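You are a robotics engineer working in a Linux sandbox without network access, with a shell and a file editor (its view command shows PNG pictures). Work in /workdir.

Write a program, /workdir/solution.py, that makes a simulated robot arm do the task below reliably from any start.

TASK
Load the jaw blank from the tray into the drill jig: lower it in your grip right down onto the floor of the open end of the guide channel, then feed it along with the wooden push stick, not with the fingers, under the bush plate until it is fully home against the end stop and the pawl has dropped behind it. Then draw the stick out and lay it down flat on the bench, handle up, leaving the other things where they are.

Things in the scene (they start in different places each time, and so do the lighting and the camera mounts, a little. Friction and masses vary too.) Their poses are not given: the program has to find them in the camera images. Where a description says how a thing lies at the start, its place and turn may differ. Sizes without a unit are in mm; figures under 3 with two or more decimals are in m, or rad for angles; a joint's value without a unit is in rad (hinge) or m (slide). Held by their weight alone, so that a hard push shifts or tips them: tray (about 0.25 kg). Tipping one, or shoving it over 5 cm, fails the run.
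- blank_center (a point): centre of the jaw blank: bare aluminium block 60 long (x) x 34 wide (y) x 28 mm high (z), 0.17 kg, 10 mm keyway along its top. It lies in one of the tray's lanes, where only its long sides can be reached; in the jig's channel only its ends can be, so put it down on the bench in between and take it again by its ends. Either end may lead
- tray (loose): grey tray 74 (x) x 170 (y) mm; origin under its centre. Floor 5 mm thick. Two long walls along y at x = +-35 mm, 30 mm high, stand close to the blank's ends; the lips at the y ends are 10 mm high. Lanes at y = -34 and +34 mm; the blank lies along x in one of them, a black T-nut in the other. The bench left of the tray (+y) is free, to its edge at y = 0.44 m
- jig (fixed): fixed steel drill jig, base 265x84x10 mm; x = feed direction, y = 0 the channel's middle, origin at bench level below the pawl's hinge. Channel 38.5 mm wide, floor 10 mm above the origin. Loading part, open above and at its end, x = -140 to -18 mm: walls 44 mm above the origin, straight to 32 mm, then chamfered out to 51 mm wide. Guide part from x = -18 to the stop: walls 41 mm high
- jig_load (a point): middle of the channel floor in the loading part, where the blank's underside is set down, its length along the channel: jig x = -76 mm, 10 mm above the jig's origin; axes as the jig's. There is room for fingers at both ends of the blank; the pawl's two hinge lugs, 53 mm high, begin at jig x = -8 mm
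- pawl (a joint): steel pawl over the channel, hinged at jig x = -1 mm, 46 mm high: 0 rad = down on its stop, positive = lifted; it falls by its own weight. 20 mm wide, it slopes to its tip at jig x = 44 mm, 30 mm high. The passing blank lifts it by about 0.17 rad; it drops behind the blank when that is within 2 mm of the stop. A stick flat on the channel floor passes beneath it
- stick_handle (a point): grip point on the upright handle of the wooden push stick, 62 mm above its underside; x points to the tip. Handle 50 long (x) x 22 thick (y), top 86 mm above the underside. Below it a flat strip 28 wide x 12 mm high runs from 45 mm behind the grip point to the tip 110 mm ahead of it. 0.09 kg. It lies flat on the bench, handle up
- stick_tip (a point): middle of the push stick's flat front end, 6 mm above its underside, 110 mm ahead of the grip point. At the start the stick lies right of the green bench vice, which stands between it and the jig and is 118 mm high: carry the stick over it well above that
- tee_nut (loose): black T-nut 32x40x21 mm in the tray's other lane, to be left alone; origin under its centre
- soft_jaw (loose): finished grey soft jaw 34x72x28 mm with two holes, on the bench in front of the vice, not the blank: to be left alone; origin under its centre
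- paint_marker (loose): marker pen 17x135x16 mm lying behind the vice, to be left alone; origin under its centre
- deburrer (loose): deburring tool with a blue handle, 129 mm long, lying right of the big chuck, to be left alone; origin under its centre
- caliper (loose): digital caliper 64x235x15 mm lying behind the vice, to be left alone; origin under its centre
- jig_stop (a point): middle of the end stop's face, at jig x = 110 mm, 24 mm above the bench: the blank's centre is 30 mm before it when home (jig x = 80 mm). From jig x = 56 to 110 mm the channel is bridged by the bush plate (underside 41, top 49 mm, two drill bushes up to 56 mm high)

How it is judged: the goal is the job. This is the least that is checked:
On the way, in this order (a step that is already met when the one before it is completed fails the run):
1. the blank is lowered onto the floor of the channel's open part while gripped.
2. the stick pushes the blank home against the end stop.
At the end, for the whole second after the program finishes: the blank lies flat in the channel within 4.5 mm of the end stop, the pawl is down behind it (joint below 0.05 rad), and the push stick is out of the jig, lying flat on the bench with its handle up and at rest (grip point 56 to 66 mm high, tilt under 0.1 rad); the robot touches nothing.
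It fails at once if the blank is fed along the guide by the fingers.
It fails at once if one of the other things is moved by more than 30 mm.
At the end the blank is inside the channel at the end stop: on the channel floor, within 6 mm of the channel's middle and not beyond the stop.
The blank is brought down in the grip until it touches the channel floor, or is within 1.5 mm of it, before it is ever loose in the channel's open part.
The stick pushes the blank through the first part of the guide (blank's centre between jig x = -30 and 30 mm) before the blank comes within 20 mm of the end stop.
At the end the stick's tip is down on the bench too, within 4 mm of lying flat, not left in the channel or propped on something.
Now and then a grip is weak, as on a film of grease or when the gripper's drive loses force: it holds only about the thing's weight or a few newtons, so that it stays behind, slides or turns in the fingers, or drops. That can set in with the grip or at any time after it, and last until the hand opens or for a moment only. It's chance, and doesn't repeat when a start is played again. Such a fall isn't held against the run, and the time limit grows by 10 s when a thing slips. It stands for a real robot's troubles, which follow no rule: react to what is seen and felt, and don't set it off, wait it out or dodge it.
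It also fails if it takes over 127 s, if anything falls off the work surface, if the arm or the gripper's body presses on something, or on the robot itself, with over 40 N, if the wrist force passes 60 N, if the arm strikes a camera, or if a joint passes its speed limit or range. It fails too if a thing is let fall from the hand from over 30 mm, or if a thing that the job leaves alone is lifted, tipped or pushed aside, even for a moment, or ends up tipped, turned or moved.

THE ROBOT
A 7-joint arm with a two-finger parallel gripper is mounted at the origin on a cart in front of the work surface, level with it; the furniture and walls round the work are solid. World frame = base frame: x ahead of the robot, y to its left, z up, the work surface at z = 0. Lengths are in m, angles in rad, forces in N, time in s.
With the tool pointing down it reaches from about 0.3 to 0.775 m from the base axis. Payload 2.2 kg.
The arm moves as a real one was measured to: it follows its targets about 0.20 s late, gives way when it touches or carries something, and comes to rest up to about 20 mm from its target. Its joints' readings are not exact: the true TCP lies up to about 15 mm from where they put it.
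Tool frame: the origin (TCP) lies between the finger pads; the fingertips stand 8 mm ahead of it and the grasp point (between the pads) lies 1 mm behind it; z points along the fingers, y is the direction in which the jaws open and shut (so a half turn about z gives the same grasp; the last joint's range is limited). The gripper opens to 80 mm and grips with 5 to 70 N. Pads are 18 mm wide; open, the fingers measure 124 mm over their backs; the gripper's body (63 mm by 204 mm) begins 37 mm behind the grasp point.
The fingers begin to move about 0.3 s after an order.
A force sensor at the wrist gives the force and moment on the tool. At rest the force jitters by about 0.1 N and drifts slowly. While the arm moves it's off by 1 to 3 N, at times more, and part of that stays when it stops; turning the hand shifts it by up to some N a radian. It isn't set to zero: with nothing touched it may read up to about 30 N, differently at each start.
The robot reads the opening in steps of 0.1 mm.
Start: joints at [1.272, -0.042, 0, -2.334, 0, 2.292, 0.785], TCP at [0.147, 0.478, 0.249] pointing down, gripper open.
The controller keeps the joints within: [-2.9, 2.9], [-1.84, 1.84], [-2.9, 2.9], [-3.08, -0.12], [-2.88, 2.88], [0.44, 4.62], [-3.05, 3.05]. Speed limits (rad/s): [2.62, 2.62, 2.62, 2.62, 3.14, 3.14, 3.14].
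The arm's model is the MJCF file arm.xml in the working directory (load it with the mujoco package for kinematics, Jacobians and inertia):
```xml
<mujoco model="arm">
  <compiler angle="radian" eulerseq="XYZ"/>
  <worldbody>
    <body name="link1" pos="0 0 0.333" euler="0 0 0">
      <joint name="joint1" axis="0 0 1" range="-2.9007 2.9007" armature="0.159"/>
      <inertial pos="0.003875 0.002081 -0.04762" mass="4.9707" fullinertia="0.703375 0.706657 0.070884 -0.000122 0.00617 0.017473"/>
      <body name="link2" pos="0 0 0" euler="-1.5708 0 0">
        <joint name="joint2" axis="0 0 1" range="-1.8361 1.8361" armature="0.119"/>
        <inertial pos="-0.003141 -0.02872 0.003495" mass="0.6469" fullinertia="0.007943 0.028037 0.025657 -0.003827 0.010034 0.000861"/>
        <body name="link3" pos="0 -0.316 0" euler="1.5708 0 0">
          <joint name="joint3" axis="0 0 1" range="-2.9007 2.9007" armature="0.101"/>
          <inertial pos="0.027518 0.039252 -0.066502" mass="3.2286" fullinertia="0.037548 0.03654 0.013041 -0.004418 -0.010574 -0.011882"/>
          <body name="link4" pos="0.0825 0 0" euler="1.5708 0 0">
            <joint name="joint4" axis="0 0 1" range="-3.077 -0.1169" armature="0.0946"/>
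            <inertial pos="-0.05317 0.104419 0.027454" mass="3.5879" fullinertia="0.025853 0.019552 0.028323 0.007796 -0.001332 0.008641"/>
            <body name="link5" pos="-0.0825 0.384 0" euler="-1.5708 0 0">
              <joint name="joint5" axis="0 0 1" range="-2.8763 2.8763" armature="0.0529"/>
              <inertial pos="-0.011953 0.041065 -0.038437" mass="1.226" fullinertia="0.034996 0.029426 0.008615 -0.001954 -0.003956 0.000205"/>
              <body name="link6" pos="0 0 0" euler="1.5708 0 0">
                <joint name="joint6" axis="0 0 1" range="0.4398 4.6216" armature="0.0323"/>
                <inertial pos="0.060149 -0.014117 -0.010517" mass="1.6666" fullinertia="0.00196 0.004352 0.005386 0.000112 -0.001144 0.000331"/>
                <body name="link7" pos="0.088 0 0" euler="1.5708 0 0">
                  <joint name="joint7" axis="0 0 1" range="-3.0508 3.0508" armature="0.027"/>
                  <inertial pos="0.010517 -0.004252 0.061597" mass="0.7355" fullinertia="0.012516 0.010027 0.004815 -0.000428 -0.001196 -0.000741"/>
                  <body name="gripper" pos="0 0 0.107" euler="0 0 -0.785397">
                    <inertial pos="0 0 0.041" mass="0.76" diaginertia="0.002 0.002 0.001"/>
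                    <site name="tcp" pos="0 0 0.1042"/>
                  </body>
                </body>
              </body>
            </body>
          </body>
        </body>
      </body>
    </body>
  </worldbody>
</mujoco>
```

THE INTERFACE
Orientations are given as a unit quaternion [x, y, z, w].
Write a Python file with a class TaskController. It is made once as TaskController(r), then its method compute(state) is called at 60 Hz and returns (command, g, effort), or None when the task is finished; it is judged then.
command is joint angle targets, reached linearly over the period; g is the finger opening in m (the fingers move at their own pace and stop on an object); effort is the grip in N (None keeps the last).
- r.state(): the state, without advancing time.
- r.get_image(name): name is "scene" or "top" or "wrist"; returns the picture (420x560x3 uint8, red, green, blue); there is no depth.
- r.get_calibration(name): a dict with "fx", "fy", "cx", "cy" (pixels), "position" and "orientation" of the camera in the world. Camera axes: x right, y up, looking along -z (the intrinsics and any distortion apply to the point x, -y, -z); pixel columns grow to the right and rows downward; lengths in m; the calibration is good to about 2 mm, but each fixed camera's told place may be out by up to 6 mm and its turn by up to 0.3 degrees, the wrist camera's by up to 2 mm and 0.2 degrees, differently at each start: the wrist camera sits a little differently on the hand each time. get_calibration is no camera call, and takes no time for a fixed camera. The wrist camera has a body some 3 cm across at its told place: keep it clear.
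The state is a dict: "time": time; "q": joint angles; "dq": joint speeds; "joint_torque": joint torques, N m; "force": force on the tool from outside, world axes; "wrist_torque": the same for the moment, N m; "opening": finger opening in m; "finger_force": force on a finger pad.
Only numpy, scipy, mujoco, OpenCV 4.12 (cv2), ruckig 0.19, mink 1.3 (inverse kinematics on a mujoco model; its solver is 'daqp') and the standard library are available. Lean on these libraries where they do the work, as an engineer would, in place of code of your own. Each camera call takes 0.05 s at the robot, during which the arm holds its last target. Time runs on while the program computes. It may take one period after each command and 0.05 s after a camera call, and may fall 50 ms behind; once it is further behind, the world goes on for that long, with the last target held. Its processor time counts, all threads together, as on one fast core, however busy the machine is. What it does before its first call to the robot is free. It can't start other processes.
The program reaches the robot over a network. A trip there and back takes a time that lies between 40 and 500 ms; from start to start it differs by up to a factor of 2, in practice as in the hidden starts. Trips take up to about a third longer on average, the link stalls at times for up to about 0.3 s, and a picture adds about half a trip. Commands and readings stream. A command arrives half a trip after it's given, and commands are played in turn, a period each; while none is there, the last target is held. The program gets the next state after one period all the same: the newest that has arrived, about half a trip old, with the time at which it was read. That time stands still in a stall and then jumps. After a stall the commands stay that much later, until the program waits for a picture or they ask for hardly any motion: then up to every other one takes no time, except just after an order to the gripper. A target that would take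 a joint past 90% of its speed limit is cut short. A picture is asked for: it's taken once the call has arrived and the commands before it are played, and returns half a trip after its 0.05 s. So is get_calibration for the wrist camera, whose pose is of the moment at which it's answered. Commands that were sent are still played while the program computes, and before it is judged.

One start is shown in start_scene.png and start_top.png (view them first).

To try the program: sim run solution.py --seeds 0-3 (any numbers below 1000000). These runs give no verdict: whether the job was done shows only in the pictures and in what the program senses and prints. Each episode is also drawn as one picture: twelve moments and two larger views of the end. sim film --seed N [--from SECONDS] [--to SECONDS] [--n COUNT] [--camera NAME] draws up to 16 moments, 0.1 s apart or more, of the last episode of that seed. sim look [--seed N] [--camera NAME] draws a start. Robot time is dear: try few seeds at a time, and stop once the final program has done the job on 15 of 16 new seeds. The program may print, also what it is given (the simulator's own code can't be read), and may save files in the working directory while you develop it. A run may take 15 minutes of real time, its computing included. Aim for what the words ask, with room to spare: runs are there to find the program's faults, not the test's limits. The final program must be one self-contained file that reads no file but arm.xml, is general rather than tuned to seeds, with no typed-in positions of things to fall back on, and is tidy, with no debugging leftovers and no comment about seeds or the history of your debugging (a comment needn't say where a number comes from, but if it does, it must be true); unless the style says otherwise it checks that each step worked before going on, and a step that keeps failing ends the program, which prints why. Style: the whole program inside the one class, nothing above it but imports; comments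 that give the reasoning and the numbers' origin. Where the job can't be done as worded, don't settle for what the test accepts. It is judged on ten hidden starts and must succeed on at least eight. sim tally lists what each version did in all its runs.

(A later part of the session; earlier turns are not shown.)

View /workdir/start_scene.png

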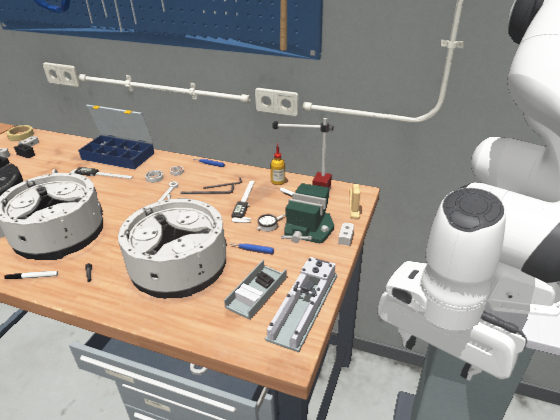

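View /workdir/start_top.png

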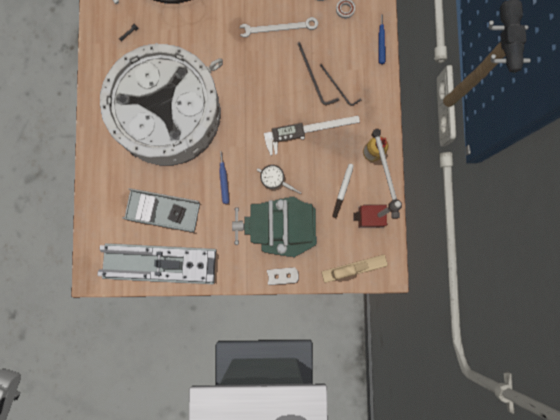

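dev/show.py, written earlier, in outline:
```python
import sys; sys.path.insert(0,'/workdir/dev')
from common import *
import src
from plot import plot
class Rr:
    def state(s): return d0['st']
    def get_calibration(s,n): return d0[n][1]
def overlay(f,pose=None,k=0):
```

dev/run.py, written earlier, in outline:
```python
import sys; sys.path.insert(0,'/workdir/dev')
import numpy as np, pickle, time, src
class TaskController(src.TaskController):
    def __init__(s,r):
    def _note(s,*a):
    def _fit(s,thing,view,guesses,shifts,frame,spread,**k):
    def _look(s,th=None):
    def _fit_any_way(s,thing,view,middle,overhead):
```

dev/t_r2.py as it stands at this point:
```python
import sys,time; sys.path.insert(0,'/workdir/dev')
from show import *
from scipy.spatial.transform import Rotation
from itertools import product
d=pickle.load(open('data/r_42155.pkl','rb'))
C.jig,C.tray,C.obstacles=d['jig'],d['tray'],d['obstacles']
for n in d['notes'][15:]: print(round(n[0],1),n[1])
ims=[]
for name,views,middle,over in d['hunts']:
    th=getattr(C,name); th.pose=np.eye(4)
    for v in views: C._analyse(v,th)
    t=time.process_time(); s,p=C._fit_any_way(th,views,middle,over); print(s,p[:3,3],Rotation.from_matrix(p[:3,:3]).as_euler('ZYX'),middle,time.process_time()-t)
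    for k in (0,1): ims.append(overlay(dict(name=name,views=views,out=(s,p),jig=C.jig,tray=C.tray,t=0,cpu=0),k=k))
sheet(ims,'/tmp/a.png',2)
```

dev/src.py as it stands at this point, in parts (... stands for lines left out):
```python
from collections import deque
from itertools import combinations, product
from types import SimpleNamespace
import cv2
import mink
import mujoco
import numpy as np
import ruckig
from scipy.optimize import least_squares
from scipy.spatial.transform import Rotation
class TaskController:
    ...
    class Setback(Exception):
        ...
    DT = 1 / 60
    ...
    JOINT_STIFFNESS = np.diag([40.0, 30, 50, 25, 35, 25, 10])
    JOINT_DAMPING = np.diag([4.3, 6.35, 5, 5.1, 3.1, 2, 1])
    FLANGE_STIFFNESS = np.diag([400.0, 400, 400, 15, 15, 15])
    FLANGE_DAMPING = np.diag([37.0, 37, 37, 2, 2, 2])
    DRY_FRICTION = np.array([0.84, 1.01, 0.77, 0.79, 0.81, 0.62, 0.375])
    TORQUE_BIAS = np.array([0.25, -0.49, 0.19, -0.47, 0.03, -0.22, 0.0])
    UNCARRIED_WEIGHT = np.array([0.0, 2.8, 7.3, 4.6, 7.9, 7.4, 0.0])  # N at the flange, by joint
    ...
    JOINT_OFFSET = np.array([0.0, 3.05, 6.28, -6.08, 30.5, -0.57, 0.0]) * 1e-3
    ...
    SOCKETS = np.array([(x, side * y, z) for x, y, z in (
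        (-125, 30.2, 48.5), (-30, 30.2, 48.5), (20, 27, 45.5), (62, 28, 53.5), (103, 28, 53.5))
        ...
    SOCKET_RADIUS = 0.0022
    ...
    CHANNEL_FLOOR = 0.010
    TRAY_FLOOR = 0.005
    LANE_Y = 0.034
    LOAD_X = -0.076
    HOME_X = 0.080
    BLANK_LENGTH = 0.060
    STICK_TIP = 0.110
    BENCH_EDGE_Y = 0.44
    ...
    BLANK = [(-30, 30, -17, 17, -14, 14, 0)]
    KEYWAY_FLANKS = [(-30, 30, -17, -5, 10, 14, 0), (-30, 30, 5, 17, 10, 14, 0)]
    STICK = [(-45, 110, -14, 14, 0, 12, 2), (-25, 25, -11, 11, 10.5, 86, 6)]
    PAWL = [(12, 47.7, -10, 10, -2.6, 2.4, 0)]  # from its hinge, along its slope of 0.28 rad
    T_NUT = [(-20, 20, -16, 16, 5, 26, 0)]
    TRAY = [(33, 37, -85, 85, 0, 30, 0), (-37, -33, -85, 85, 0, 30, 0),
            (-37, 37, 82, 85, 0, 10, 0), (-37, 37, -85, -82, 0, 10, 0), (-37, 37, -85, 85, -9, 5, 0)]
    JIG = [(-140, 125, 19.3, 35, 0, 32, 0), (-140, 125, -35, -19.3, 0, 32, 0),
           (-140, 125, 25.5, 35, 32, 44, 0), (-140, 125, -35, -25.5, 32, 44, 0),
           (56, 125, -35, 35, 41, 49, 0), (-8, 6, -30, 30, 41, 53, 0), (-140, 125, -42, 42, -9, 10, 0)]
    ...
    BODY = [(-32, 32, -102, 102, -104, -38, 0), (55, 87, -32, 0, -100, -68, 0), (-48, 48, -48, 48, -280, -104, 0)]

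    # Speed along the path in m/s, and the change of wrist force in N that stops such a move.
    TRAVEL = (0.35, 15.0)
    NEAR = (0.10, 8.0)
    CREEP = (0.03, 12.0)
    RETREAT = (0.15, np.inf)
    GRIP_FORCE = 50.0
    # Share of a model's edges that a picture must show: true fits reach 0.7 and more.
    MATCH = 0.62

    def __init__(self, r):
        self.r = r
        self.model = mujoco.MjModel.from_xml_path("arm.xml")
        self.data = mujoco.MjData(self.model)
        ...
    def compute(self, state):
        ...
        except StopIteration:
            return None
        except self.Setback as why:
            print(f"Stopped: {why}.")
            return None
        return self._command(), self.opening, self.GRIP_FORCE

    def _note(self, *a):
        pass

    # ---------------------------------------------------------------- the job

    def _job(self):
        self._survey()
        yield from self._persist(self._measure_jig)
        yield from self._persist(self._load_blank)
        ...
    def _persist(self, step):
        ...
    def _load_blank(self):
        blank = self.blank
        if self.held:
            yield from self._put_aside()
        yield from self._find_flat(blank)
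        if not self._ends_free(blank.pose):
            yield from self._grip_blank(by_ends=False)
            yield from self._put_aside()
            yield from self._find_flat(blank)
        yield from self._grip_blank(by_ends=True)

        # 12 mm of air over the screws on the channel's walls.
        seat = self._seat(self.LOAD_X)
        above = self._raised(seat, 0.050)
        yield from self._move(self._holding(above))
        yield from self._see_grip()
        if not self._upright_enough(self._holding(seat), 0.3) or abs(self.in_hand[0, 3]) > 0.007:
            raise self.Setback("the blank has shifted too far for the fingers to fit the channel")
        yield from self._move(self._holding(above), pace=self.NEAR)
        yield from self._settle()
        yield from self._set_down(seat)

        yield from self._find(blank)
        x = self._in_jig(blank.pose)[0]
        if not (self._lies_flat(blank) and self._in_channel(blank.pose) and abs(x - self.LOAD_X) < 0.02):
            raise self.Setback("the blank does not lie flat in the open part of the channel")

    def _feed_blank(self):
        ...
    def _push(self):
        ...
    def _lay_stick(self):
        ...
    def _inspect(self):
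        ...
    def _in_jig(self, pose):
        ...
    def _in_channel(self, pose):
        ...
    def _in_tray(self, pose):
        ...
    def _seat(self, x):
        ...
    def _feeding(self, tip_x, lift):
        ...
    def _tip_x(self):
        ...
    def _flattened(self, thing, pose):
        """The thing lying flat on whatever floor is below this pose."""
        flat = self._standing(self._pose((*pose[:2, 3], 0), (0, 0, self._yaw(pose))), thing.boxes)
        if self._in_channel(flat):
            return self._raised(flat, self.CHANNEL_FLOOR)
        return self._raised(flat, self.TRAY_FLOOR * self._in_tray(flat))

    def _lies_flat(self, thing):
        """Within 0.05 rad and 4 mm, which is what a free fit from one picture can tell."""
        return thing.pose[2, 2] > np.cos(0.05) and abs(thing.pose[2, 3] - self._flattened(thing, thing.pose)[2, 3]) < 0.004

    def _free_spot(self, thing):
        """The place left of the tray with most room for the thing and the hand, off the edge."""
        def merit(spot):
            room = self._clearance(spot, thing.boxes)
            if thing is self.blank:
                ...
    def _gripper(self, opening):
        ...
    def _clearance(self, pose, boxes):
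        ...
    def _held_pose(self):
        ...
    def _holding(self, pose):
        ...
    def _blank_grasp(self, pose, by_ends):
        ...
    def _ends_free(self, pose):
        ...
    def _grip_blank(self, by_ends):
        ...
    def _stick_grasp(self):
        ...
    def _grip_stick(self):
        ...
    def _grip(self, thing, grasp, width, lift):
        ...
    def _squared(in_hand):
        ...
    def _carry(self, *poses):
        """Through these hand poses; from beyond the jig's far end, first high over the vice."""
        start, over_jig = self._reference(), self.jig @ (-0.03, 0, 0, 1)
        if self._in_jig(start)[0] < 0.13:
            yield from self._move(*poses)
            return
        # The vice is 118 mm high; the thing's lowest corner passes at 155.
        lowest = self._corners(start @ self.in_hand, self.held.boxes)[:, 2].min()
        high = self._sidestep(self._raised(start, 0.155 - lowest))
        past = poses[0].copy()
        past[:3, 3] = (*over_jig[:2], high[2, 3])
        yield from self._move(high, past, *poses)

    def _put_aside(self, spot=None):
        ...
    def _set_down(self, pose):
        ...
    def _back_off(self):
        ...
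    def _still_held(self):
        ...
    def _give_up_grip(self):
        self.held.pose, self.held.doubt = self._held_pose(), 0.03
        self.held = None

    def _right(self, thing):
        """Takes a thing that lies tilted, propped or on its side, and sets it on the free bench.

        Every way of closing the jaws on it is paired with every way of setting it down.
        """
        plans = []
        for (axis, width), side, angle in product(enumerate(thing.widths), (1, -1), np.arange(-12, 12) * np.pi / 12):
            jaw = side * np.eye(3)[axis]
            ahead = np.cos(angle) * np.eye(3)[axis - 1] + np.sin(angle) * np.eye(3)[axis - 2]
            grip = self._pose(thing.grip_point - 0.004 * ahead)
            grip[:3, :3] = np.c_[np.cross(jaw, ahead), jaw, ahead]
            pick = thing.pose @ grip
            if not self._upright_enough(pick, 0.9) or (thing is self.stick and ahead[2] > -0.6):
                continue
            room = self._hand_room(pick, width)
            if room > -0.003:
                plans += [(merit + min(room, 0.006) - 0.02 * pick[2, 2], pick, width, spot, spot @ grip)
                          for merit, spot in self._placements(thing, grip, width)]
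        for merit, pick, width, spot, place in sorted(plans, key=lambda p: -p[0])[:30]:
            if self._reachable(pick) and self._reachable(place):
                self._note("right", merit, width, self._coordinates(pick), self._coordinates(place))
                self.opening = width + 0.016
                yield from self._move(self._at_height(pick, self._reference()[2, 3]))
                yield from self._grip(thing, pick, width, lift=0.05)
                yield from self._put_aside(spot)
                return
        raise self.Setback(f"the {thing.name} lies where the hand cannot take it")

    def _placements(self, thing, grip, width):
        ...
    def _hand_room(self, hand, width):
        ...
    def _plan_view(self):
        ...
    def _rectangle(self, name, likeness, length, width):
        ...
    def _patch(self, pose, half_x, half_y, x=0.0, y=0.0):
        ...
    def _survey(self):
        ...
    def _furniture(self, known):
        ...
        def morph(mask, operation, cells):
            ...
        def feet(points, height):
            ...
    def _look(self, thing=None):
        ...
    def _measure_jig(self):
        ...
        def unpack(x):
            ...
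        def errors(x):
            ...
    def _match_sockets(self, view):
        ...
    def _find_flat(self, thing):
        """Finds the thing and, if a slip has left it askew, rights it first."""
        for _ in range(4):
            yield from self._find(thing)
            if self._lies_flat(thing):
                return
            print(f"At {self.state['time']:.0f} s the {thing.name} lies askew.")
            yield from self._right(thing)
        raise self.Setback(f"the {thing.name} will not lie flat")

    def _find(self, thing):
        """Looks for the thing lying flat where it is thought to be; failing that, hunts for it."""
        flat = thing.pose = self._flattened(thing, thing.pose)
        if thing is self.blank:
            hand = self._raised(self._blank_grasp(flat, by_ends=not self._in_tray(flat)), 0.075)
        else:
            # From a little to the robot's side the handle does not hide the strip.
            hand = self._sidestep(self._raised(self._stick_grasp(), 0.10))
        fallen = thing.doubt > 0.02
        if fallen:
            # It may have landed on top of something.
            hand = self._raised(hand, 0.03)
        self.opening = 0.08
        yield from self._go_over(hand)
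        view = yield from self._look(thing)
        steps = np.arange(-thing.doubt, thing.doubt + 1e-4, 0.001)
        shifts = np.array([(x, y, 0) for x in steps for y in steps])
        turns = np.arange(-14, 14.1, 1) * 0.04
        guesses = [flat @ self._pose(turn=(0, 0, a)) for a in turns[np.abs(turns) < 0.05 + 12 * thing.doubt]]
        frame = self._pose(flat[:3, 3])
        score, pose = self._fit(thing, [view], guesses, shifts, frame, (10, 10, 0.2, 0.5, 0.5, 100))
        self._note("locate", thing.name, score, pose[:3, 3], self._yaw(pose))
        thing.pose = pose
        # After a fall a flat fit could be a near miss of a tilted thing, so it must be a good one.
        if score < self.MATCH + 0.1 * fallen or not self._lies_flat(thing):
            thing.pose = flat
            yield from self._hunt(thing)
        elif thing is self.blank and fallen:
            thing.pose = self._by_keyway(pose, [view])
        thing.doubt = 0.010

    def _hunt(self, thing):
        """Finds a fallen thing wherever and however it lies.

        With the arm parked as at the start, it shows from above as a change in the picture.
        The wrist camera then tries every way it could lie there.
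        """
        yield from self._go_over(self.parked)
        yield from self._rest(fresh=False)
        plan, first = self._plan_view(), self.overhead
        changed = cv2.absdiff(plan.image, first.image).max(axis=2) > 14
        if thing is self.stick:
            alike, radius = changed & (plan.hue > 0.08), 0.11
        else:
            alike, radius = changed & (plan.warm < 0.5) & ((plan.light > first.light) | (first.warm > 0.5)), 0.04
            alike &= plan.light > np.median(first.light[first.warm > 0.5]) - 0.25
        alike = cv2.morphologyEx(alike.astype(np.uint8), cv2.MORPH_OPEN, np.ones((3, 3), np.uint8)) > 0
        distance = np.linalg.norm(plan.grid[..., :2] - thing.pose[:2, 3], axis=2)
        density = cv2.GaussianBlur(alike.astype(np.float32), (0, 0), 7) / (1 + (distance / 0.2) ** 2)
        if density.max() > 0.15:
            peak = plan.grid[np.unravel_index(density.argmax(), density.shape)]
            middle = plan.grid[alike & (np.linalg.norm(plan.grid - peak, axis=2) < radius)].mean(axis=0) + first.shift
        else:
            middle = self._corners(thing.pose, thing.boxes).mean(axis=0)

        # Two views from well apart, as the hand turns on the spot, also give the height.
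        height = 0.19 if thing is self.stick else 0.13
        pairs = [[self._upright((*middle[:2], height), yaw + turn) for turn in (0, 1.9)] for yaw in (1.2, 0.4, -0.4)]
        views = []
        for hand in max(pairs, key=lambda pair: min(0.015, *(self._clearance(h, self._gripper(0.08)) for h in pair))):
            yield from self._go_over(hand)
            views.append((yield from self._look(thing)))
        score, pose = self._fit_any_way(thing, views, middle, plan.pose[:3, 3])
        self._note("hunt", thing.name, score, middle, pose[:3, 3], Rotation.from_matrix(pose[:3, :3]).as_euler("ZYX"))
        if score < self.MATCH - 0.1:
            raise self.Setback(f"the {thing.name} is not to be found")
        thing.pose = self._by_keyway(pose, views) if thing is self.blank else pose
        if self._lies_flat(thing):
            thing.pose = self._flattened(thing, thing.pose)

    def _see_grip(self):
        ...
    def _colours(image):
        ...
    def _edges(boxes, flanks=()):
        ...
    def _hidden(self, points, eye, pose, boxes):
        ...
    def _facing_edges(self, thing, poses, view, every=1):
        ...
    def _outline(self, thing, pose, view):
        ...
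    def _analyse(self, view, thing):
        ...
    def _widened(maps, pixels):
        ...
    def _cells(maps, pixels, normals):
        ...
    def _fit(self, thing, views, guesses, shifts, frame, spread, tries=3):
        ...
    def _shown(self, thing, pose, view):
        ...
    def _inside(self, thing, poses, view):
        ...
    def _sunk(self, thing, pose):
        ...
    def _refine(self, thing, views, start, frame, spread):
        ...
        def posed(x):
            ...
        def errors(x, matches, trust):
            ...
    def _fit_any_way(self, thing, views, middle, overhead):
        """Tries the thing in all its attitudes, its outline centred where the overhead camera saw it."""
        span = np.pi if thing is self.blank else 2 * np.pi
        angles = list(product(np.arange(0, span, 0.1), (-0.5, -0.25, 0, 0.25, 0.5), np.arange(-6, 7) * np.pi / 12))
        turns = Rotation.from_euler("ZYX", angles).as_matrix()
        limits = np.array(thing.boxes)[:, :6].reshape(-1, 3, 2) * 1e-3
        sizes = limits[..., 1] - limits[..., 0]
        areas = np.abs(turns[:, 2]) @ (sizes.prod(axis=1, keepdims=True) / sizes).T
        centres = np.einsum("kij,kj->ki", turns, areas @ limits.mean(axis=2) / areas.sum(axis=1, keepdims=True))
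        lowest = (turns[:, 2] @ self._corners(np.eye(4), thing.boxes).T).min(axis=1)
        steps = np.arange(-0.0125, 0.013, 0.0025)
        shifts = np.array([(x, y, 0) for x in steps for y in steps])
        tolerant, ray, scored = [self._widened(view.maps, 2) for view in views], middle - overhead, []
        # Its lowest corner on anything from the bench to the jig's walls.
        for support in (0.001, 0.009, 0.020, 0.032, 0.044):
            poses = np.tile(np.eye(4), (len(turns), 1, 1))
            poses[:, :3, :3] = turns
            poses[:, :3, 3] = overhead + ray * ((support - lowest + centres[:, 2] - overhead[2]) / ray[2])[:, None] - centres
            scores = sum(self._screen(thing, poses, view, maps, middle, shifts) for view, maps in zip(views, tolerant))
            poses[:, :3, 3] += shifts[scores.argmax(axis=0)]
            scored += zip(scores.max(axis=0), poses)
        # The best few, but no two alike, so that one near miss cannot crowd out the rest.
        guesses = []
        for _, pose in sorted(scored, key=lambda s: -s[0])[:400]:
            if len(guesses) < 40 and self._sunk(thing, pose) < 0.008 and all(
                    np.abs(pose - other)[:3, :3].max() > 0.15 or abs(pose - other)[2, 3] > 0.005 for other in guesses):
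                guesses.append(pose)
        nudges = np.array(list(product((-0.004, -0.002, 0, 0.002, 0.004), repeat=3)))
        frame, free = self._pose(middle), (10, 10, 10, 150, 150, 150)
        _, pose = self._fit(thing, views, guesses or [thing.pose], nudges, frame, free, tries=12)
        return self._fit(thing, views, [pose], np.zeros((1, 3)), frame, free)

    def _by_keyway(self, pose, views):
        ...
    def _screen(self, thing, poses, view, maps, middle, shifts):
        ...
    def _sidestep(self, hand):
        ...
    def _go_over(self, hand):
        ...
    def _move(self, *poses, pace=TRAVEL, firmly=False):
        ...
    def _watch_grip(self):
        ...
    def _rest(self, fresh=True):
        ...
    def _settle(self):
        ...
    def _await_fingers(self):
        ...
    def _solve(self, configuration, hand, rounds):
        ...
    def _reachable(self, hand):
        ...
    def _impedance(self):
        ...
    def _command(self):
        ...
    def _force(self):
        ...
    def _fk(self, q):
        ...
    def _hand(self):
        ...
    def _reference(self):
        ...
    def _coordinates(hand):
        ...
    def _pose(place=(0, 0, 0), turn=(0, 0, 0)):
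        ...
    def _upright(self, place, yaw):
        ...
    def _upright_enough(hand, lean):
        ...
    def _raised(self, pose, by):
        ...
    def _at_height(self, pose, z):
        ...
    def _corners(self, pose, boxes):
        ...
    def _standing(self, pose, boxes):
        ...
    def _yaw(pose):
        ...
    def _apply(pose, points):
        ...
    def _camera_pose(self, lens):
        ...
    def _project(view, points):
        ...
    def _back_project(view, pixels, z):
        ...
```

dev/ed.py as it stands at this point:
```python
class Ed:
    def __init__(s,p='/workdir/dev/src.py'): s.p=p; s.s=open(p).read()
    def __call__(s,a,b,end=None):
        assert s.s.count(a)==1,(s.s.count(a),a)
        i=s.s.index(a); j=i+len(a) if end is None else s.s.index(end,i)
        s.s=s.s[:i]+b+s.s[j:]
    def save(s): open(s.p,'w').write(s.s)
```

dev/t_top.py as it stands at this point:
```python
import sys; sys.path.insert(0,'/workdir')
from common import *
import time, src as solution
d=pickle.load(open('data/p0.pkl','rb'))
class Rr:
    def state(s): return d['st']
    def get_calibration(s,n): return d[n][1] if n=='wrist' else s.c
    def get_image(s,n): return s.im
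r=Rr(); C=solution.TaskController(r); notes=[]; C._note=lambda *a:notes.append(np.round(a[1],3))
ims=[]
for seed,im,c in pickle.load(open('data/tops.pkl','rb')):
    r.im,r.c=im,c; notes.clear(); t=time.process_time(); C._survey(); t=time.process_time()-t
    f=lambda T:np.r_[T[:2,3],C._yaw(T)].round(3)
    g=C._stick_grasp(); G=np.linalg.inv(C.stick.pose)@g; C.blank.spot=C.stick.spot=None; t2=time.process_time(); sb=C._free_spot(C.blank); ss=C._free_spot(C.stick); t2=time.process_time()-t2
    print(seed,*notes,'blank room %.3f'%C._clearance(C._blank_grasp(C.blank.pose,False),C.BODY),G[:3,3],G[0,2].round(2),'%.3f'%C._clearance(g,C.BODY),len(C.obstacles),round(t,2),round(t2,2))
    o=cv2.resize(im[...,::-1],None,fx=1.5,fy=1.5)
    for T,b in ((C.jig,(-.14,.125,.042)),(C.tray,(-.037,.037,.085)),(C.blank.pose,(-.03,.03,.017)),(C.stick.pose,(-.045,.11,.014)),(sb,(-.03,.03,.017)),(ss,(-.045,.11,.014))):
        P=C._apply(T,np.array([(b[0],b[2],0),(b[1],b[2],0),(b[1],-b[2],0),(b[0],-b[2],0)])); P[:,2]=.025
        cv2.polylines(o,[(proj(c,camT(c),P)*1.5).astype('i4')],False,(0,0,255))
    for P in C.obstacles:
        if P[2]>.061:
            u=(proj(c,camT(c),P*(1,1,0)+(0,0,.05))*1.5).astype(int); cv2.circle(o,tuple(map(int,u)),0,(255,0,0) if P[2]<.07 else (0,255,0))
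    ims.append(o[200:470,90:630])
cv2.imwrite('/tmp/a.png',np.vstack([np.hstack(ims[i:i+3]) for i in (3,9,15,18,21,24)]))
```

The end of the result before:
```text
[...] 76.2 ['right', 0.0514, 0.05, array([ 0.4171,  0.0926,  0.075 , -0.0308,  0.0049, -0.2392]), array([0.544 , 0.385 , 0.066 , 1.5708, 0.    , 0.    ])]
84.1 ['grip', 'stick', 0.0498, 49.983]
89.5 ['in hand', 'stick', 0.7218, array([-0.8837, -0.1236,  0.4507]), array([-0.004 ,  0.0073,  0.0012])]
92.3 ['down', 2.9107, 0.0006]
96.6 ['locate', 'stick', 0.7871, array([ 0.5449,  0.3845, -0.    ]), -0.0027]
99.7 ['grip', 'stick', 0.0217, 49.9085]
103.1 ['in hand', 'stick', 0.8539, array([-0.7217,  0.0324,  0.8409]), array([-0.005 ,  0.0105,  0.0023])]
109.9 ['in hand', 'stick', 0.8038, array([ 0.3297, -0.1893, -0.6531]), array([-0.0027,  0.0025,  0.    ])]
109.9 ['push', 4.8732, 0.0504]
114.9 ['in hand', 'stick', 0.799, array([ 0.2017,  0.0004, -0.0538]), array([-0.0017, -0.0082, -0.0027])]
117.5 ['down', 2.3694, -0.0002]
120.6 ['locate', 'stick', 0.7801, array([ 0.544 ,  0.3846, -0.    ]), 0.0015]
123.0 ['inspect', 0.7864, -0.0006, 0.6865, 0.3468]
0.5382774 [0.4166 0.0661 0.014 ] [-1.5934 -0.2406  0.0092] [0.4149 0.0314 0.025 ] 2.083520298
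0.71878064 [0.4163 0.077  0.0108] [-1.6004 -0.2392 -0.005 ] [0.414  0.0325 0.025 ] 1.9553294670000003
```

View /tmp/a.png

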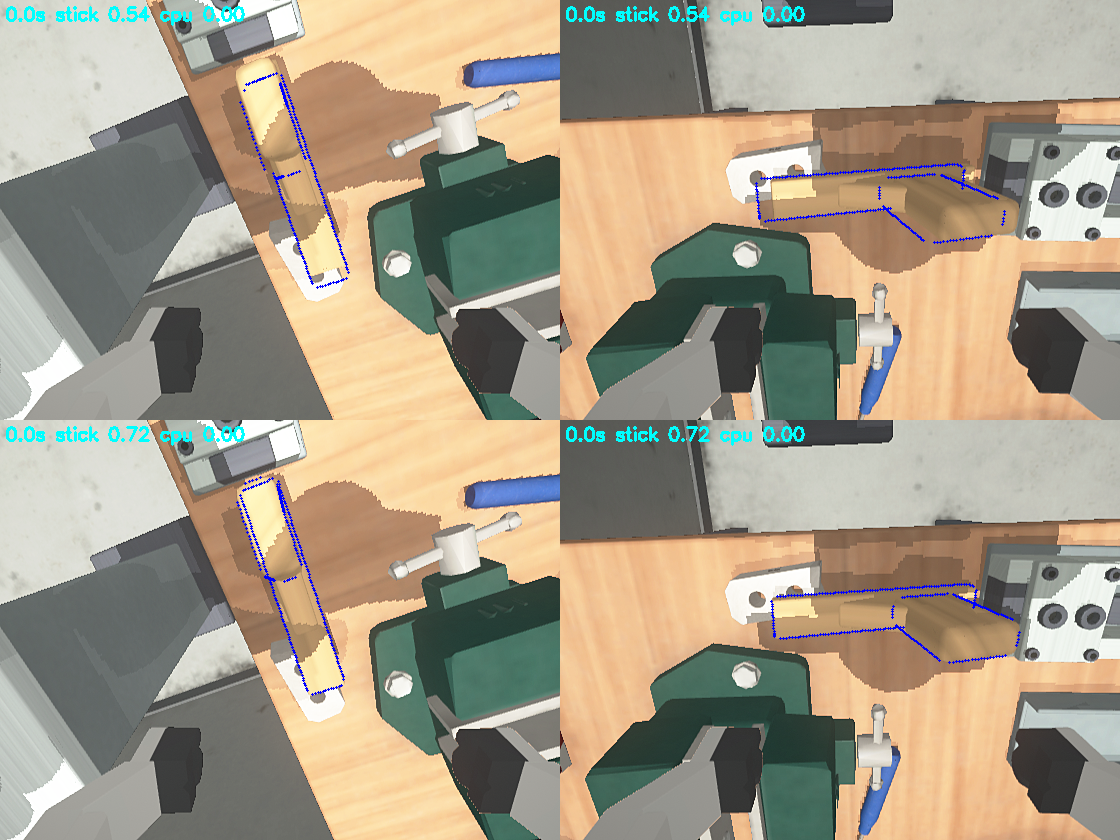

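```bash
cd /workdir/dev; export OMP_NUM_THREADS=1 OPENBLAS_NUM_THREADS=1; cat > /tmp/e.py <<'E'
import sys; sys.path.insert(0,'/workdir/dev')
from ed import Ed
rep=Ed()
rep('''        return self._fit(thing, views, [pose], np.zeros((1, 3)), frame, free)
''','''        # The long edges match wherever the model lies along them: slide it until the ends do too.
        return self._fit(thing, views, [pose], np.arange(-20, 21)[:, None] * 1e-3 * pose[:3, 0], frame, free)
''')
rep('''        self.held.pose, self.held.doubt = self._held_pose(), 0.03
        self.held = None
''','''        """From higher than the jig and the tray need, a thing bounces and may land anywhere."""
        thing, self.held = self.held, None
        thing.pose = self._held_pose()
        thing.doubt = 0.03 if self._corners(thing.pose, thing.boxes)[:, 2].min() < 0.09 else np.inf
''')
rep('''        """Looks for the thing lying flat where it is thought to be; failing that, hunts for it."""
        flat = thing.pose = self._flattened(thing, thing.pose)
        if thing is self.blank:
''','''        """Looks for the thing lying flat where it is thought to be; failing that, hunts for it."""
        thing.pose = self._flattened(thing, thing.pose)
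        if thing.doubt == np.inf or not (yield from self._confirm(thing)):
            yield from self._hunt(thing)
        thing.doubt = 0.010

    def _confirm(self, thing):
        """Whether one wrist picture shows the thing flat and within its doubt; if so, corrects its pose."""
        flat = thing.pose
        if thing is self.blank:
''')
rep('''        thing.pose = pose
        # After a fall a flat fit could be a near miss of a tilted thing, so it must be a good one.
        if score < self.MATCH + 0.1 * fallen or not self._lies_flat(thing):
            thing.pose = flat
            yield from self._hunt(thing)
        elif thing is self.blank and fallen:
            thing.pose = self._by_keyway(pose, [view])
        thing.doubt = 0.010
''','''        # After a fall a flat fit could be a near miss of a tilted thing, so it must be a good one.
        if score < self.MATCH + 0.1 * fallen or not self._lies_flat(thing, pose):
            return False
        thing.pose = self._by_keyway(pose, [view]) if thing is self.blank and fallen else pose
        return True
''')
rep('''    def _lies_flat(self, thing):
        """Within 0.05 rad and 4 mm, which is what a free fit from one picture can tell."""
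        return thing.pose[2, 2] > np.cos(0.05) and abs(thing.pose[2, 3] - self._flattened(thing, thing.pose)[2, 3]) < 0.004
''','''    def _lies_flat(self, thing, pose):
        """Within 0.05 rad and 4 mm, which leaves room for the error of a fit."""
        return pose[2, 2] > np.cos(0.05) and abs(pose[2, 3] - self._flattened(thing, pose)[2, 3]) < 0.004
''')
rep('if not (self._lies_flat(blank) and self._in_channel(blank.pose) and abs(x - self.LOAD_X) < 0.02):','if not (self._lies_flat(blank, blank.pose) and self._in_channel(blank.pose) and abs(x - self.LOAD_X) < 0.02):')
rep('''            if self._lies_flat(thing):
                return
''','''            if self._lies_flat(thing, thing.pose):
                return
''')
rep('''        if self._lies_flat(thing):
            thing.pose = self._flattened''','''        if self._lies_flat(thing, thing.pose):
            thing.pose = self._flattened''')
rep('for merit, pick, width, spot, place in sorted(','for _, pick, width, spot, place in sorted(')
rep('self._note("right", merit, width,','self._note("right", width,')
rep('''    # Share of a model's edges that a picture must show: true fits reach 0.7 and more.''','''    # Share of a model's edges that a picture must show. A thing lying free scores about 0.7 to 0.95.''')
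rep.save()
E
python /tmp/e.py; cd ..; grep -n "_lies_flat" dev/src.py; python dev/t_r2.py | tail -2
cat > dev/t_r3.py <<'E'
import sys,time; sys.path.insert(0,'/workdir/dev')
from show import *
from scipy.spatial.transform import Rotation
for fn in ('r_44363','r_42452'):
  d=pickle.load(open('data/%s.pkl'%fn,'rb')); C.jig,C.tray,C.obstacles=d['jig'],d['tray'],d['obstacles']
  for name,views,middle,over in d['hunts'][:2]:
    th=getattr(C,name); th.pose=np.eye(4)
    for v in views: C._analyse(v,th)
    t=time.process_time(); s,p=C._fit_any_way(th,views,middle,over); print(fn,name,s,p[:3,3],Rotation.from_matrix(p[:3,:3]).as_euler('ZYX'),time.process_time()-t)
  print([n for n in d['notes'] if n[1][0]=='hunt'][:2])
E
python dev/t_r3.py
```

```text
187:        if not (self._lies_flat(blank, blank.pose) and self._in_channel(blank.pose) and abs(x - self.LOAD_X) < 0.02):
289:    def _lies_flat(self, thing, pose):
727:            if self._lies_flat(thing, thing.pose):
763:        if score < self.MATCH + 0.1 * fallen or not self._lies_flat(thing, pose):
804:        if self._lies_flat(thing, thing.pose):
0.71892834 [0.4167 0.0755 0.011 ] [-1.5927 -0.2433 -0.0055] [0.4149 0.0314 0.025 ] 2.095290733
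0.7169596 [0.4163 0.0769 0.0108] [-1.6005 -0.2399 -0.0058] [0.414  0.0325 0.025 ] 2.048295441
r_44363 stick 0.81732124 [0.5329 0.3754 0.0134] [-0.1975 -0.0162 -1.6167] 2.280702213
r_44363 stick 0.8096897 [0.533  0.3753 0.0134] [-0.197  -0.0167 -1.6191] 2.2720525379999996
[(73.525, ['hunt', 'stick', 0.8173, array([0.5535, 0.4015, 0.025 ]), array([0.5329, 0.3754, 0.0134]), array([-0.1975, -0.0162, -1.6167])]), (87.2917, ['hunt', 'stick', 0.8097, array([0.5535, 0.4018, 0.025 ]), array([0.533 , 0.3753, 0.0134]), array([-0.197 , -0.0167, -1.6191])])]
r_42452 blank 0.872136293805768 [0.4953 0.3138 0.0168] [ 1.5837 -0.0017  1.5623] 1.3706469229999998
[(38.2917, ['hunt', 'blank', 0.8719, array([0.4978, 0.3159, 0.025 ]), array([0.4953, 0.3138, 0.0168]), array([ 1.5837, -0.0018,  1.5621])])]
```

```bash
cd /workdir; export OMP_NUM_THREADS=1 OPENBLAS_NUM_THREADS=1; cat > dev/t_mc.py <<'E'
import sys,time; sys.path.insert(0,'/workdir/dev')
from show import *
from scipy.spatial.transform import Rotation
rng=np.random.default_rng(0)
got=[]
def mv(*a,**k):
    got.append(a[0]); raise StopAsyncIteration
C._move=mv
for fn in ('r_41907','r_42102','r_44336','r_48485'):
  d=pickle.load(open('data/%s.pkl'%fn,'rb')); C.jig,C.tray,C.obstacles=d['jig'],d['tray'],d['obstacles']; C.stick.spot=C.blank.spot=None
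  st=[f for f in d['fits'] if f['name']=='stick'][0]['out'][1]
  for where in ('start','aside'):
   for roll in (1.61,-1.61):
    res=[]
    for k in range(4):
      base=st if where=='start' else C._free_spot(C.stick)
      P=base@C._pose((*rng.normal(0,.012,2),0),(0,0,rng.normal(0,.2)))@C._pose(turn=(roll,0,0)); P=C._standing(P,C.STICK); C.stick.pose=P
      if C._clearance(P,C.STICK)<0: res.append('x'); continue
      t=time.process_time()
      try: next(C._right(C.stick))
      except C.Setback: res.append('NO')
      except (StopAsyncIteration,RuntimeError): res.append('%.2f(%.1fs)'%(np.arccos(-got[-1][2,2]),time.process_time()-t))
    print(fn,where,P[:2,3].round(2),'handle',P[:2,2].round(1),res)
E
python dev/t_mc.py
```

```text
r_41907 start [ 0.41 -0.19] handle [-1.  -0.2] ['NO', 'NO', 'NO', 'NO']
r_41907 start [ 0.41 -0.22] handle [1.  0.3] ['NO', 'NO', 'NO', 'NO']
r_41907 aside [0.66 0.4 ] handle [ 0.1 -1. ] ['NO', 'NO', 'NO', 'NO']
r_41907 aside [0.65 0.41] handle [-0.4  0.9] ['NO', 'NO', 'NO', 'NO']
r_42102 start [ 0.42 -0.2 ] handle [-1. -0.] ['0.82(0.1s)', '0.82(0.0s)', '0.82(0.0s)', '0.82(0.0s)']
r_42102 start [ 0.43 -0.17] handle [1.  0.3] ['x', 'NO', 'NO', 'x']
r_42102 aside [0.54 0.32] handle [-0.2 -1. ] ['x', 'x', 'x', 'x']
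r_42102 aside [0.54 0.33] handle [-0.2  1. ] ['0.82(0.0s)', '0.82(0.0s)', 'NO', '0.82(0.0s)']
r_44336 start [ 0.42 -0.22] handle [-1.  -0.1] ['NO', '0.82(0.0s)', '0.82(0.0s)', '0.82(0.0s)']
r_44336 start [ 0.44 -0.24] handle [1.  0.2] ['NO', 'NO', 'NO', 'NO']
r_44336 aside [0.54 0.31] handle [ 0.1 -1. ] ['x', 'x', 'x', 'x']
r_44336 aside [0.56 0.33] handle [-0.1  1. ] ['NO', '0.82(0.0s)', '0.82(0.0s)', 'NO']
r_48485 start [ 0.42 -0.22] handle [-1.   0.2] ['NO', '0.82(0.0s)', '0.82(0.0s)', 'NO']
r_48485 start [ 0.42 -0.22] handle [ 1.  -0.2] ['NO', 'NO', 'NO', 'NO']
r_48485 aside [0.61 0.33] handle [-0. -1.] ['x', 'x', 'x', 'x']
r_48485 aside [0.59 0.33] handle [0.3 1. ] ['NO', 'NO', 'NO', 'NO']
```

```bash
cd /workdir/dev; export OMP_NUM_THREADS=1 OPENBLAS_NUM_THREADS=1; cat > /tmp/e.py <<'E'
import sys; sys.path.insert(0,'/workdir/dev')
from ed import Ed
rep=Ed()
rep('''            if not self._upright_enough(pick, 0.9) or (thing is self.stick and ahead[2] > -0.6):
                continue
''','''            if not self._upright_enough(pick, 0.9) or (thing is self.stick and ahead[2] > -0.45):
                continue
            # A leaning fingertip must clear the bench; 6 mm higher, a pad's middle is still on the thing.
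            pick = self._raised(pick, np.clip(0.002 - self._corners(pick, self._gripper(width))[:, 2].min(), 0, 0.006))
            grip = np.linalg.inv(thing.pose) @ pick
''')
rep.save()
E
python /tmp/e.py; cd ..; python dev/t_mc.py
cat > dev/t_r4.py <<'E'
import sys; sys.path.insert(0,'/workdir/dev')
from show import *
from itertools import product
d=pickle.load(open('data/r_41907.pkl','rb'))
C.jig,C.tray,C.obstacles=d['jig'],d['tray'],d['obstacles']
st=[f for f in d['fits'] if f['name']=='stick'][0]['out'][1]
th=C.stick
for roll in (1.61,-1.61):
  th.pose=C._standing(st@C._pose(turn=(roll,0,0)),C.STICK); print(th.pose[:3,2:].T, C._free_spot(th)[:3,3])
  for (axis, width), side, angle in product(enumerate(th.widths), (1, -1), np.arange(-12, 12) * np.pi / 12):
    jaw = side * np.eye(3)[axis]
    ahead = np.cos(angle) * np.eye(3)[axis - 1] + np.sin(angle) * np.eye(3)[axis - 2]
    grip = C._pose(th.grip_point - 0.004 * ahead)
    grip[:3, :3] = np.c_[np.cross(jaw, ahead), jaw, ahead]
    pick = th.pose @ grip
    if not C._upright_enough(pick,.95) or ahead[2]>-.2: continue
    pick=C._raised(pick,.004)
    pl=C._placements(th,grip,width)
    print(axis,side,ahead.round(2),'lean %.2f'%np.arccos(-pick[2,2]),'room %.3f'%C._hand_room(pick,width),C._reachable(pick),[(round(float(m),3),round(C._yaw(s),1),bool(C._reachable(s@grip))) for m,s in pl])
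E
python dev/t_r4.py
```

```text
r_41907 start [ 0.41 -0.19] handle [-1.  -0.2] ['NO', 'NO', 'NO', 'NO']
r_41907 start [ 0.41 -0.22] handle [1.  0.3] ['NO', 'NO', 'NO', 'NO']
r_41907 aside [0.66 0.4 ] handle [ 0.1 -1. ] ['NO', 'NO', 'NO', 'NO']
r_41907 aside [0.65 0.41] handle [-0.4  0.9] ['NO', 'NO', 'NO', 'NO']
r_42102 start [ 0.42 -0.2 ] handle [-1. -0.] ['0.56(0.1s)', '0.56(0.0s)', '0.56(0.0s)', '0.56(0.0s)']
r_42102 start [ 0.43 -0.17] handle [1.  0.3] ['x', 'NO', 'NO', 'x']
r_42102 aside [0.54 0.32] handle [-0.2 -1. ] ['x', 'x', 'x', 'x']
r_42102 aside [0.54 0.33] handle [-0.2  1. ] ['0.56(0.0s)', '0.56(0.0s)', '0.56(0.0s)', '0.56(0.0s)']
r_44336 start [ 0.42 -0.22] handle [-1.  -0.1] ['NO', '0.56(0.0s)', '0.56(0.0s)', '0.56(0.0s)']
r_44336 start [ 0.44 -0.24] handle [1.  0.2] ['NO', 'NO', 'NO', 'NO']
r_44336 aside [0.54 0.31] handle [ 0.1 -1. ] ['x', 'x', 'x', 'x']
r_44336 aside [0.56 0.33] handle [-0.1  1. ] ['0.56(0.0s)', '0.56(0.0s)', '0.56(0.0s)', '0.56(0.0s)']
r_48485 start [ 0.42 -0.22] handle [-1.   0.2] ['NO', '0.82(0.0s)', '0.82(0.0s)', 'NO']
r_48485 start [ 0.42 -0.22] handle [ 1.  -0.2] ['NO', 'NO', 'NO', 'NO']
r_48485 aside [0.61 0.33] handle [-0. -1.] ['x', 'x', 'x', 'x']
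r_48485 aside [0.59 0.33] handle [0.3 1. ] ['NO', 'NO', 'NO', 'NO']
[[-0.9802 -0.1941 -0.0393]
 [ 0.4154 -0.203   0.0145]] [0.6529 0.395  0.    ]
0 1 [-0.   -0.71 -0.71] lean 0.82 room 0.005 True [(0.022, np.float64(0.0), False)]
0 1 [-0.   -0.87 -0.5 ] lean 0.56 room 0.006 True [(0.018, np.float64(0.0), False)]
0 1 [-0.   -0.97 -0.26] lean 0.30 room 0.008 True []
0 -1 [-0.   -0.71 -0.71] lean 0.82 room 0.001 False [(0.022, np.float64(0.0), False)]
0 -1 [-0.   -0.87 -0.5 ] lean 0.56 room 0.006 False [(0.018, np.float64(0.0), False)]
0 -1 [-0.   -0.97 -0.26] lean 0.30 room 0.008 True []
[[ 0.9802  0.1941 -0.0391]
 [ 0.4154 -0.203   0.0145]] [0.6529 0.395  0.    ]
0 1 [ 0.    0.97 -0.26] lean 0.30 room -0.030 True []
0 1 [ 0.    0.87 -0.5 ] lean 0.56 room -0.028 True [(0.018, np.float64(3.1), False)]
0 1 [ 0.    0.71 -0.71] lean 0.82 room -0.029 True [(0.022, np.float64(3.1), False)]
0 -1 [ 0.    0.97 -0.26] lean 0.30 room -0.030 True []
0 -1 [ 0.    0.87 -0.5 ] lean 0.56 room -0.028 True [(0.018, np.float64(3.1), False)]
0 -1 [ 0.    0.71 -0.71] lean 0.82 room -0.029 True [(0.022, np.float64(3.1), False)]
```

```bash
cd /workdir; cat > dev/f4.py <<'E'
import sys; sys.path.insert(0,'/workdir/dev')
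import run
class TaskController(run.TaskController):
    faults=[lambda s: s.held is s.stick and s._reference()[2,3]>.17]
E
sim run dev/f4.py --seeds 103 2>&1 | cut -c1-190
```

```text
seed 103: ran (113.79 s, 13.78 s of it while the program computed)
  peaks (forces smoothed over 0.04 s; joint_speed as a share of its limit): {'wrist_N': 7.46, 'joint_speed': 0.58}
  printed:
    6.4 jig fit 0.0505 [10, 10] [ 10.378  -0.421 -17.709  -0.024  -0.058  -0.757   0.212  -0.593  -0.211]
    8.6 locate blank 0.9055 [0.587 0.165 0.019] -3.1318
    11.7 grip blank 0.0338 49.9997
    14.7 in hand blank 0.937 [-0.404 -0.134 -0.267] [ 0.002 -0.017  0.002]
    16.9 down 2.872 0.0008
    21.3 locate blank 0.9094 [0.597 0.364 0.014] -3.1409
    24.1 grip blank 0.0597 49.9982
    27.4 in hand blank 0.7532 [ 0.124 -0.021 -0.477] [-0.001 -0.005 -0.   ]
    31.3 down 2.7447 -0.0004
    34.0 locate blank 0.8588 [0.438 0.271 0.024] -1.4871
    37.5 locate stick 0.877 [ 0.43  -0.234 -0.   ] -1.6117
    40.9 grip stick 0.0217 49.9709
    FAULT at 42.3 [ 0.416 -0.227  0.17 ]
    At 43 s the stick slipped out of the fingers.
    57.0 hunt stick 0.3131 [ 0.411 -0.182  0.027] [ 0.4   -0.159  0.057] [0.015 0.12  1.363]
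    At 57 s the stick is not to be found.
    70.3 hunt stick 0.3135 [ 0.411 -0.182  0.027] [ 0.4   -0.16   0.054] [0.02  0.083 1.35 ]
    At 70 s the stick is not to be found.
    83.6 hunt stick 0.2983 [ 0.411 -0.182  0.027] [ 0.399 -0.161  0.054] [0.054 0.039 1.329]
    At 84 s the stick is not to be found.
    96.6 hunt stick 0.309 [ 0.411 -0.182  0.027] [ 0.4   -0.159  0.057] [0.015 0.121 1.363]
    At 97 s the stick is not to be found.
    109.2 hunt stick 0.2972 [ 0.411 -0.182  0.027] [ 0.399 -0.161  0.053] [0.055 0.031 1.332]
    At 109 s the stick is not to be found.
    Stopped: six tries failed, the last because the stick is not to be found.
    WEAK stick 42.9-43.3 median 0.0 N
    saved /workdir/data/r_44337.pkl
seed 103 drawn, picture: /workdir/pics/film_22_103.png
1 run
```

View /workdir/pics/film_22_103.png

```bash
cd /workdir; export OMP_NUM_THREADS=1 OPENBLAS_NUM_THREADS=1; sed -i "s/r_42155/r_44337/; s/in d\['hunts'\]:/in d['hunts'][:1]:/; s/\[15:\]/[99:]/" dev/t_r2.py; python dev/t_r2.py
```

View /tmp/a.png

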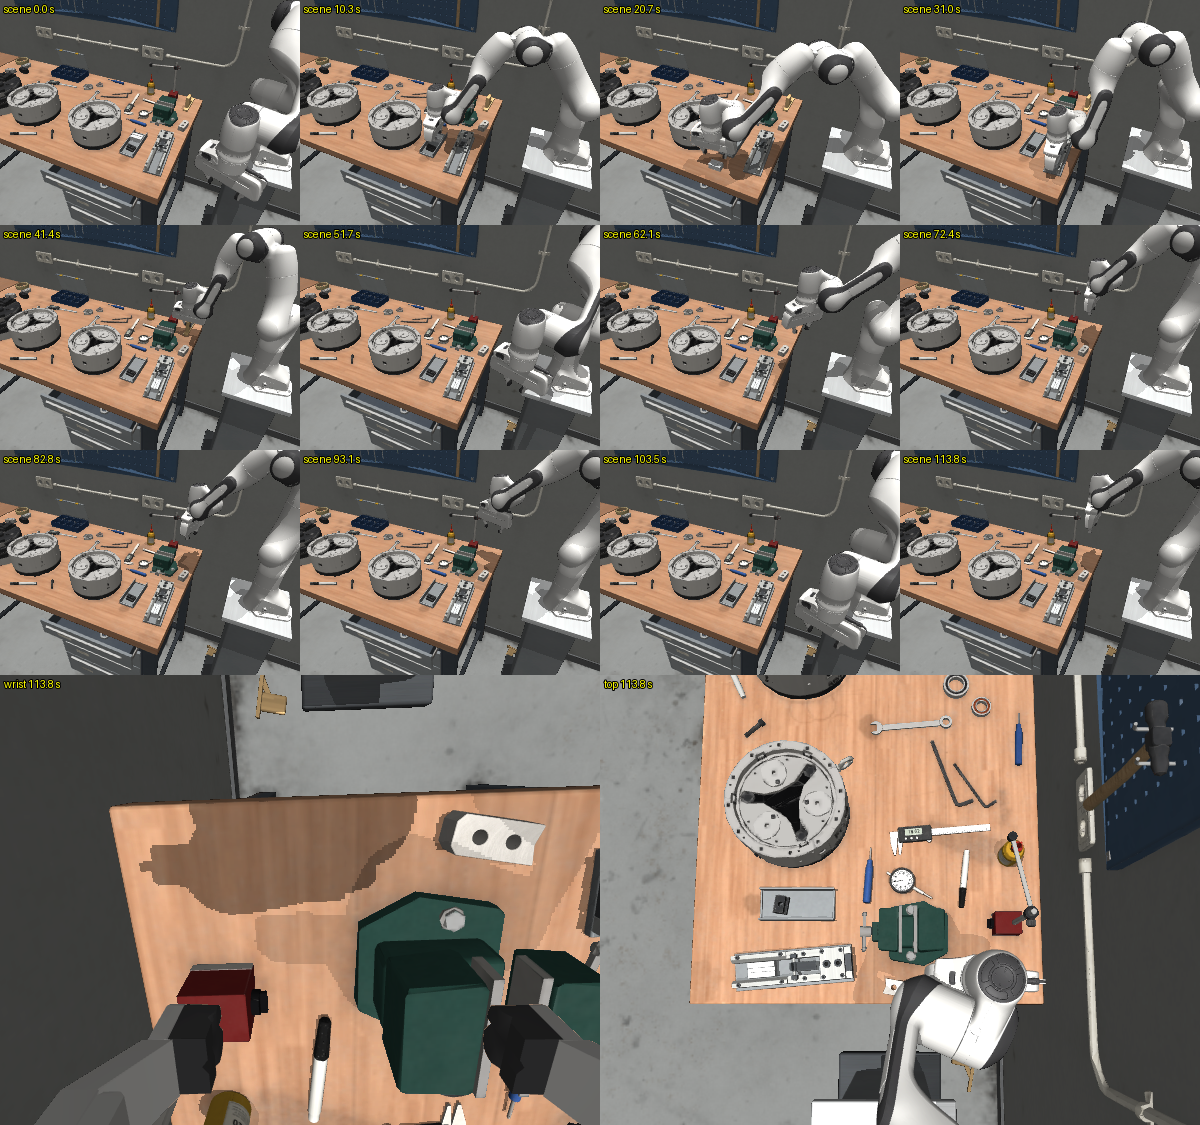

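```text
0.31306356 [ 0.4003 -0.1589  0.0571] [0.0145 0.12   1.3627] [ 0.4113 -0.1816  0.0271] 1.92284086
```

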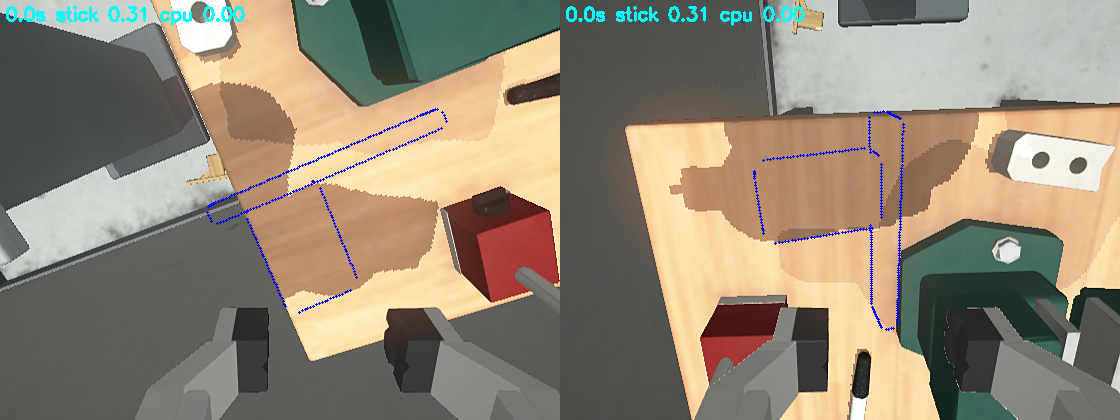

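```bash
cd /workdir/dev; export OMP_NUM_THREADS=1 OPENBLAS_NUM_THREADS=1; cat > /tmp/e.py <<'E'
import sys; sys.path.insert(0,'/workdir/dev')
from ed import Ed
rep=Ed()
rep('''        high = self._sidestep(self._raised(start, 0.155 - lowest))
''','''        high = self._raised(start, 0.155 - lowest)
        # Only the dial stand justifies a step towards the bench's edge, over which a slipping thing would fall.
        if min(self._clearance(self._raised(high, -down), self.BODY) for down in (0.03, 0.06)) < 0.025:
            high = self._sidestep(high)
''')
rep.save()
E
python /tmp/e.py; cat > build.py <<'E'
s=open('/workdir/dev/src.py').read().replace('''    def _note(self, *a):
        pass

''','')
open('/workdir/solution.py','w').write(''.join(l for l in s.splitlines(True) if 'self._note(' not in l))
E
python build.py; cd ..; python -m pyflakes solution.py 2>&1 | head; awk 'length>125{print FILENAME": "FNR": "length}' solution.py; wc -l solution.py; grep -n -i "seed\|debug\|_note\|TODO" solution.py
cat > dev/t_c.py <<'E'
exec(open('/workdir/dev/t_top.py').read().split('ims=[]')[0])
for seed,im,c in pickle.load(open('data/tops.pkl','rb')):
    r.im,r.c=im,c; C._survey(); g=C._stick_grasp(); high=C._raised(g,.155)
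    a=min(C._clearance(C._raised(high,-d),C.BODY) for d in (.03,.06))
    h2=C._sidestep(high) if a<.025 else high; s=C._raised(g,.07)
    path=[]
    for f in np.linspace(0,1,9):
        P=s.copy(); P[:3,3]=s[:3,3]*(1-f)+h2[:3,3]*f; path.append(C._clearance(P,C.BODY))
    print(seed,g[:2,3].round(3),'%.3f'%a,'step' if a<.025 else '    ','x high %.3f'%h2[0,3],'min room on rise %.3f'%min(path))
E
python dev/t_c.py
```

```text
solution.py: 638: 129
solution.py: 876: 130
solution.py: 878: 127
solution.py: 891: 134
solution.py: 1075: 131
1257 solution.py
1 [ 0.434 -0.228] 0.024 step x high 0.405 min room on rise 0.015
2 [ 0.404 -0.218] 0.012 step x high 0.374 min room on rise 0.012
3 [ 0.434 -0.217] 0.016 step x high 0.404 min room on rise 0.017
4 [ 0.419 -0.228] 0.014 step x high 0.389 min room on rise 0.014
5 [ 0.419 -0.161] 0.030      x high 0.419 min room on rise 0.030
6 [ 0.424 -0.197] 0.013 step x high 0.396 min room on rise 0.016
10 [ 0.408 -0.194] 0.017 step x high 0.379 min room on rise 0.017
11 [ 0.428 -0.212] 0.030      x high 0.428 min room on rise 0.029
12 [ 0.432 -0.21 ] 0.030      x high 0.432 min room on rise 0.028
13 [ 0.419 -0.21 ] 0.020 step x high 0.389 min room on rise 0.020
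14 [ 0.418 -0.202] 0.030      x high 0.418 min room on rise 0.030
15 [ 0.4   -0.186] 0.030      x high 0.400 min room on rise 0.030
16 [ 0.43  -0.212] 0.030      x high 0.430 min room on rise 0.028
17 [ 0.432 -0.213] 0.012 step x high 0.402 min room on rise 0.012
18 [ 0.403 -0.206] 0.016 step x high 0.374 min room on rise 0.016
19 [ 0.408 -0.189] 0.021 step x high 0.379 min room on rise 0.021
20 [ 0.47  -0.213] 0.020 step x high 0.441 min room on rise 0.020
21 [ 0.392 -0.174] 0.030      x high 0.392 min room on rise 0.030
22 [ 0.407 -0.21 ] 0.022 step x high 0.377 min room on rise 0.022
23 [ 0.405 -0.174] 0.030      x high 0.405 min room on rise 0.030
24 [ 0.423 -0.197] 0.030      x high 0.423 min room on rise 0.030
25 [ 0.433 -0.202] 0.030      x high 0.433 min room on rise 0.030
26 [ 0.464 -0.217] 0.017 step x high 0.435 min room on rise 0.017
27 [ 0.456 -0.223] 0.008 step x high 0.427 min room on rise 0.008
28 [ 0.434 -0.194] 0.017 step x high 0.405 min room on rise 0.017
29 [ 0.428 -0.208] 0.030      x high 0.428 min room on rise 0.030
30 [ 0.42  -0.199] 0.018 step x high 0.391 min room on rise 0.018
31 [ 0.392 -0.21 ] 0.030      x high 0.392 min room on rise 0.030
32 [ 0.436 -0.222] 0.029      x high 0.436 min room on rise 0.017
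33 [ 0.388 -0.222] 0.021 step x high 0.358 min room on rise 0.021
```

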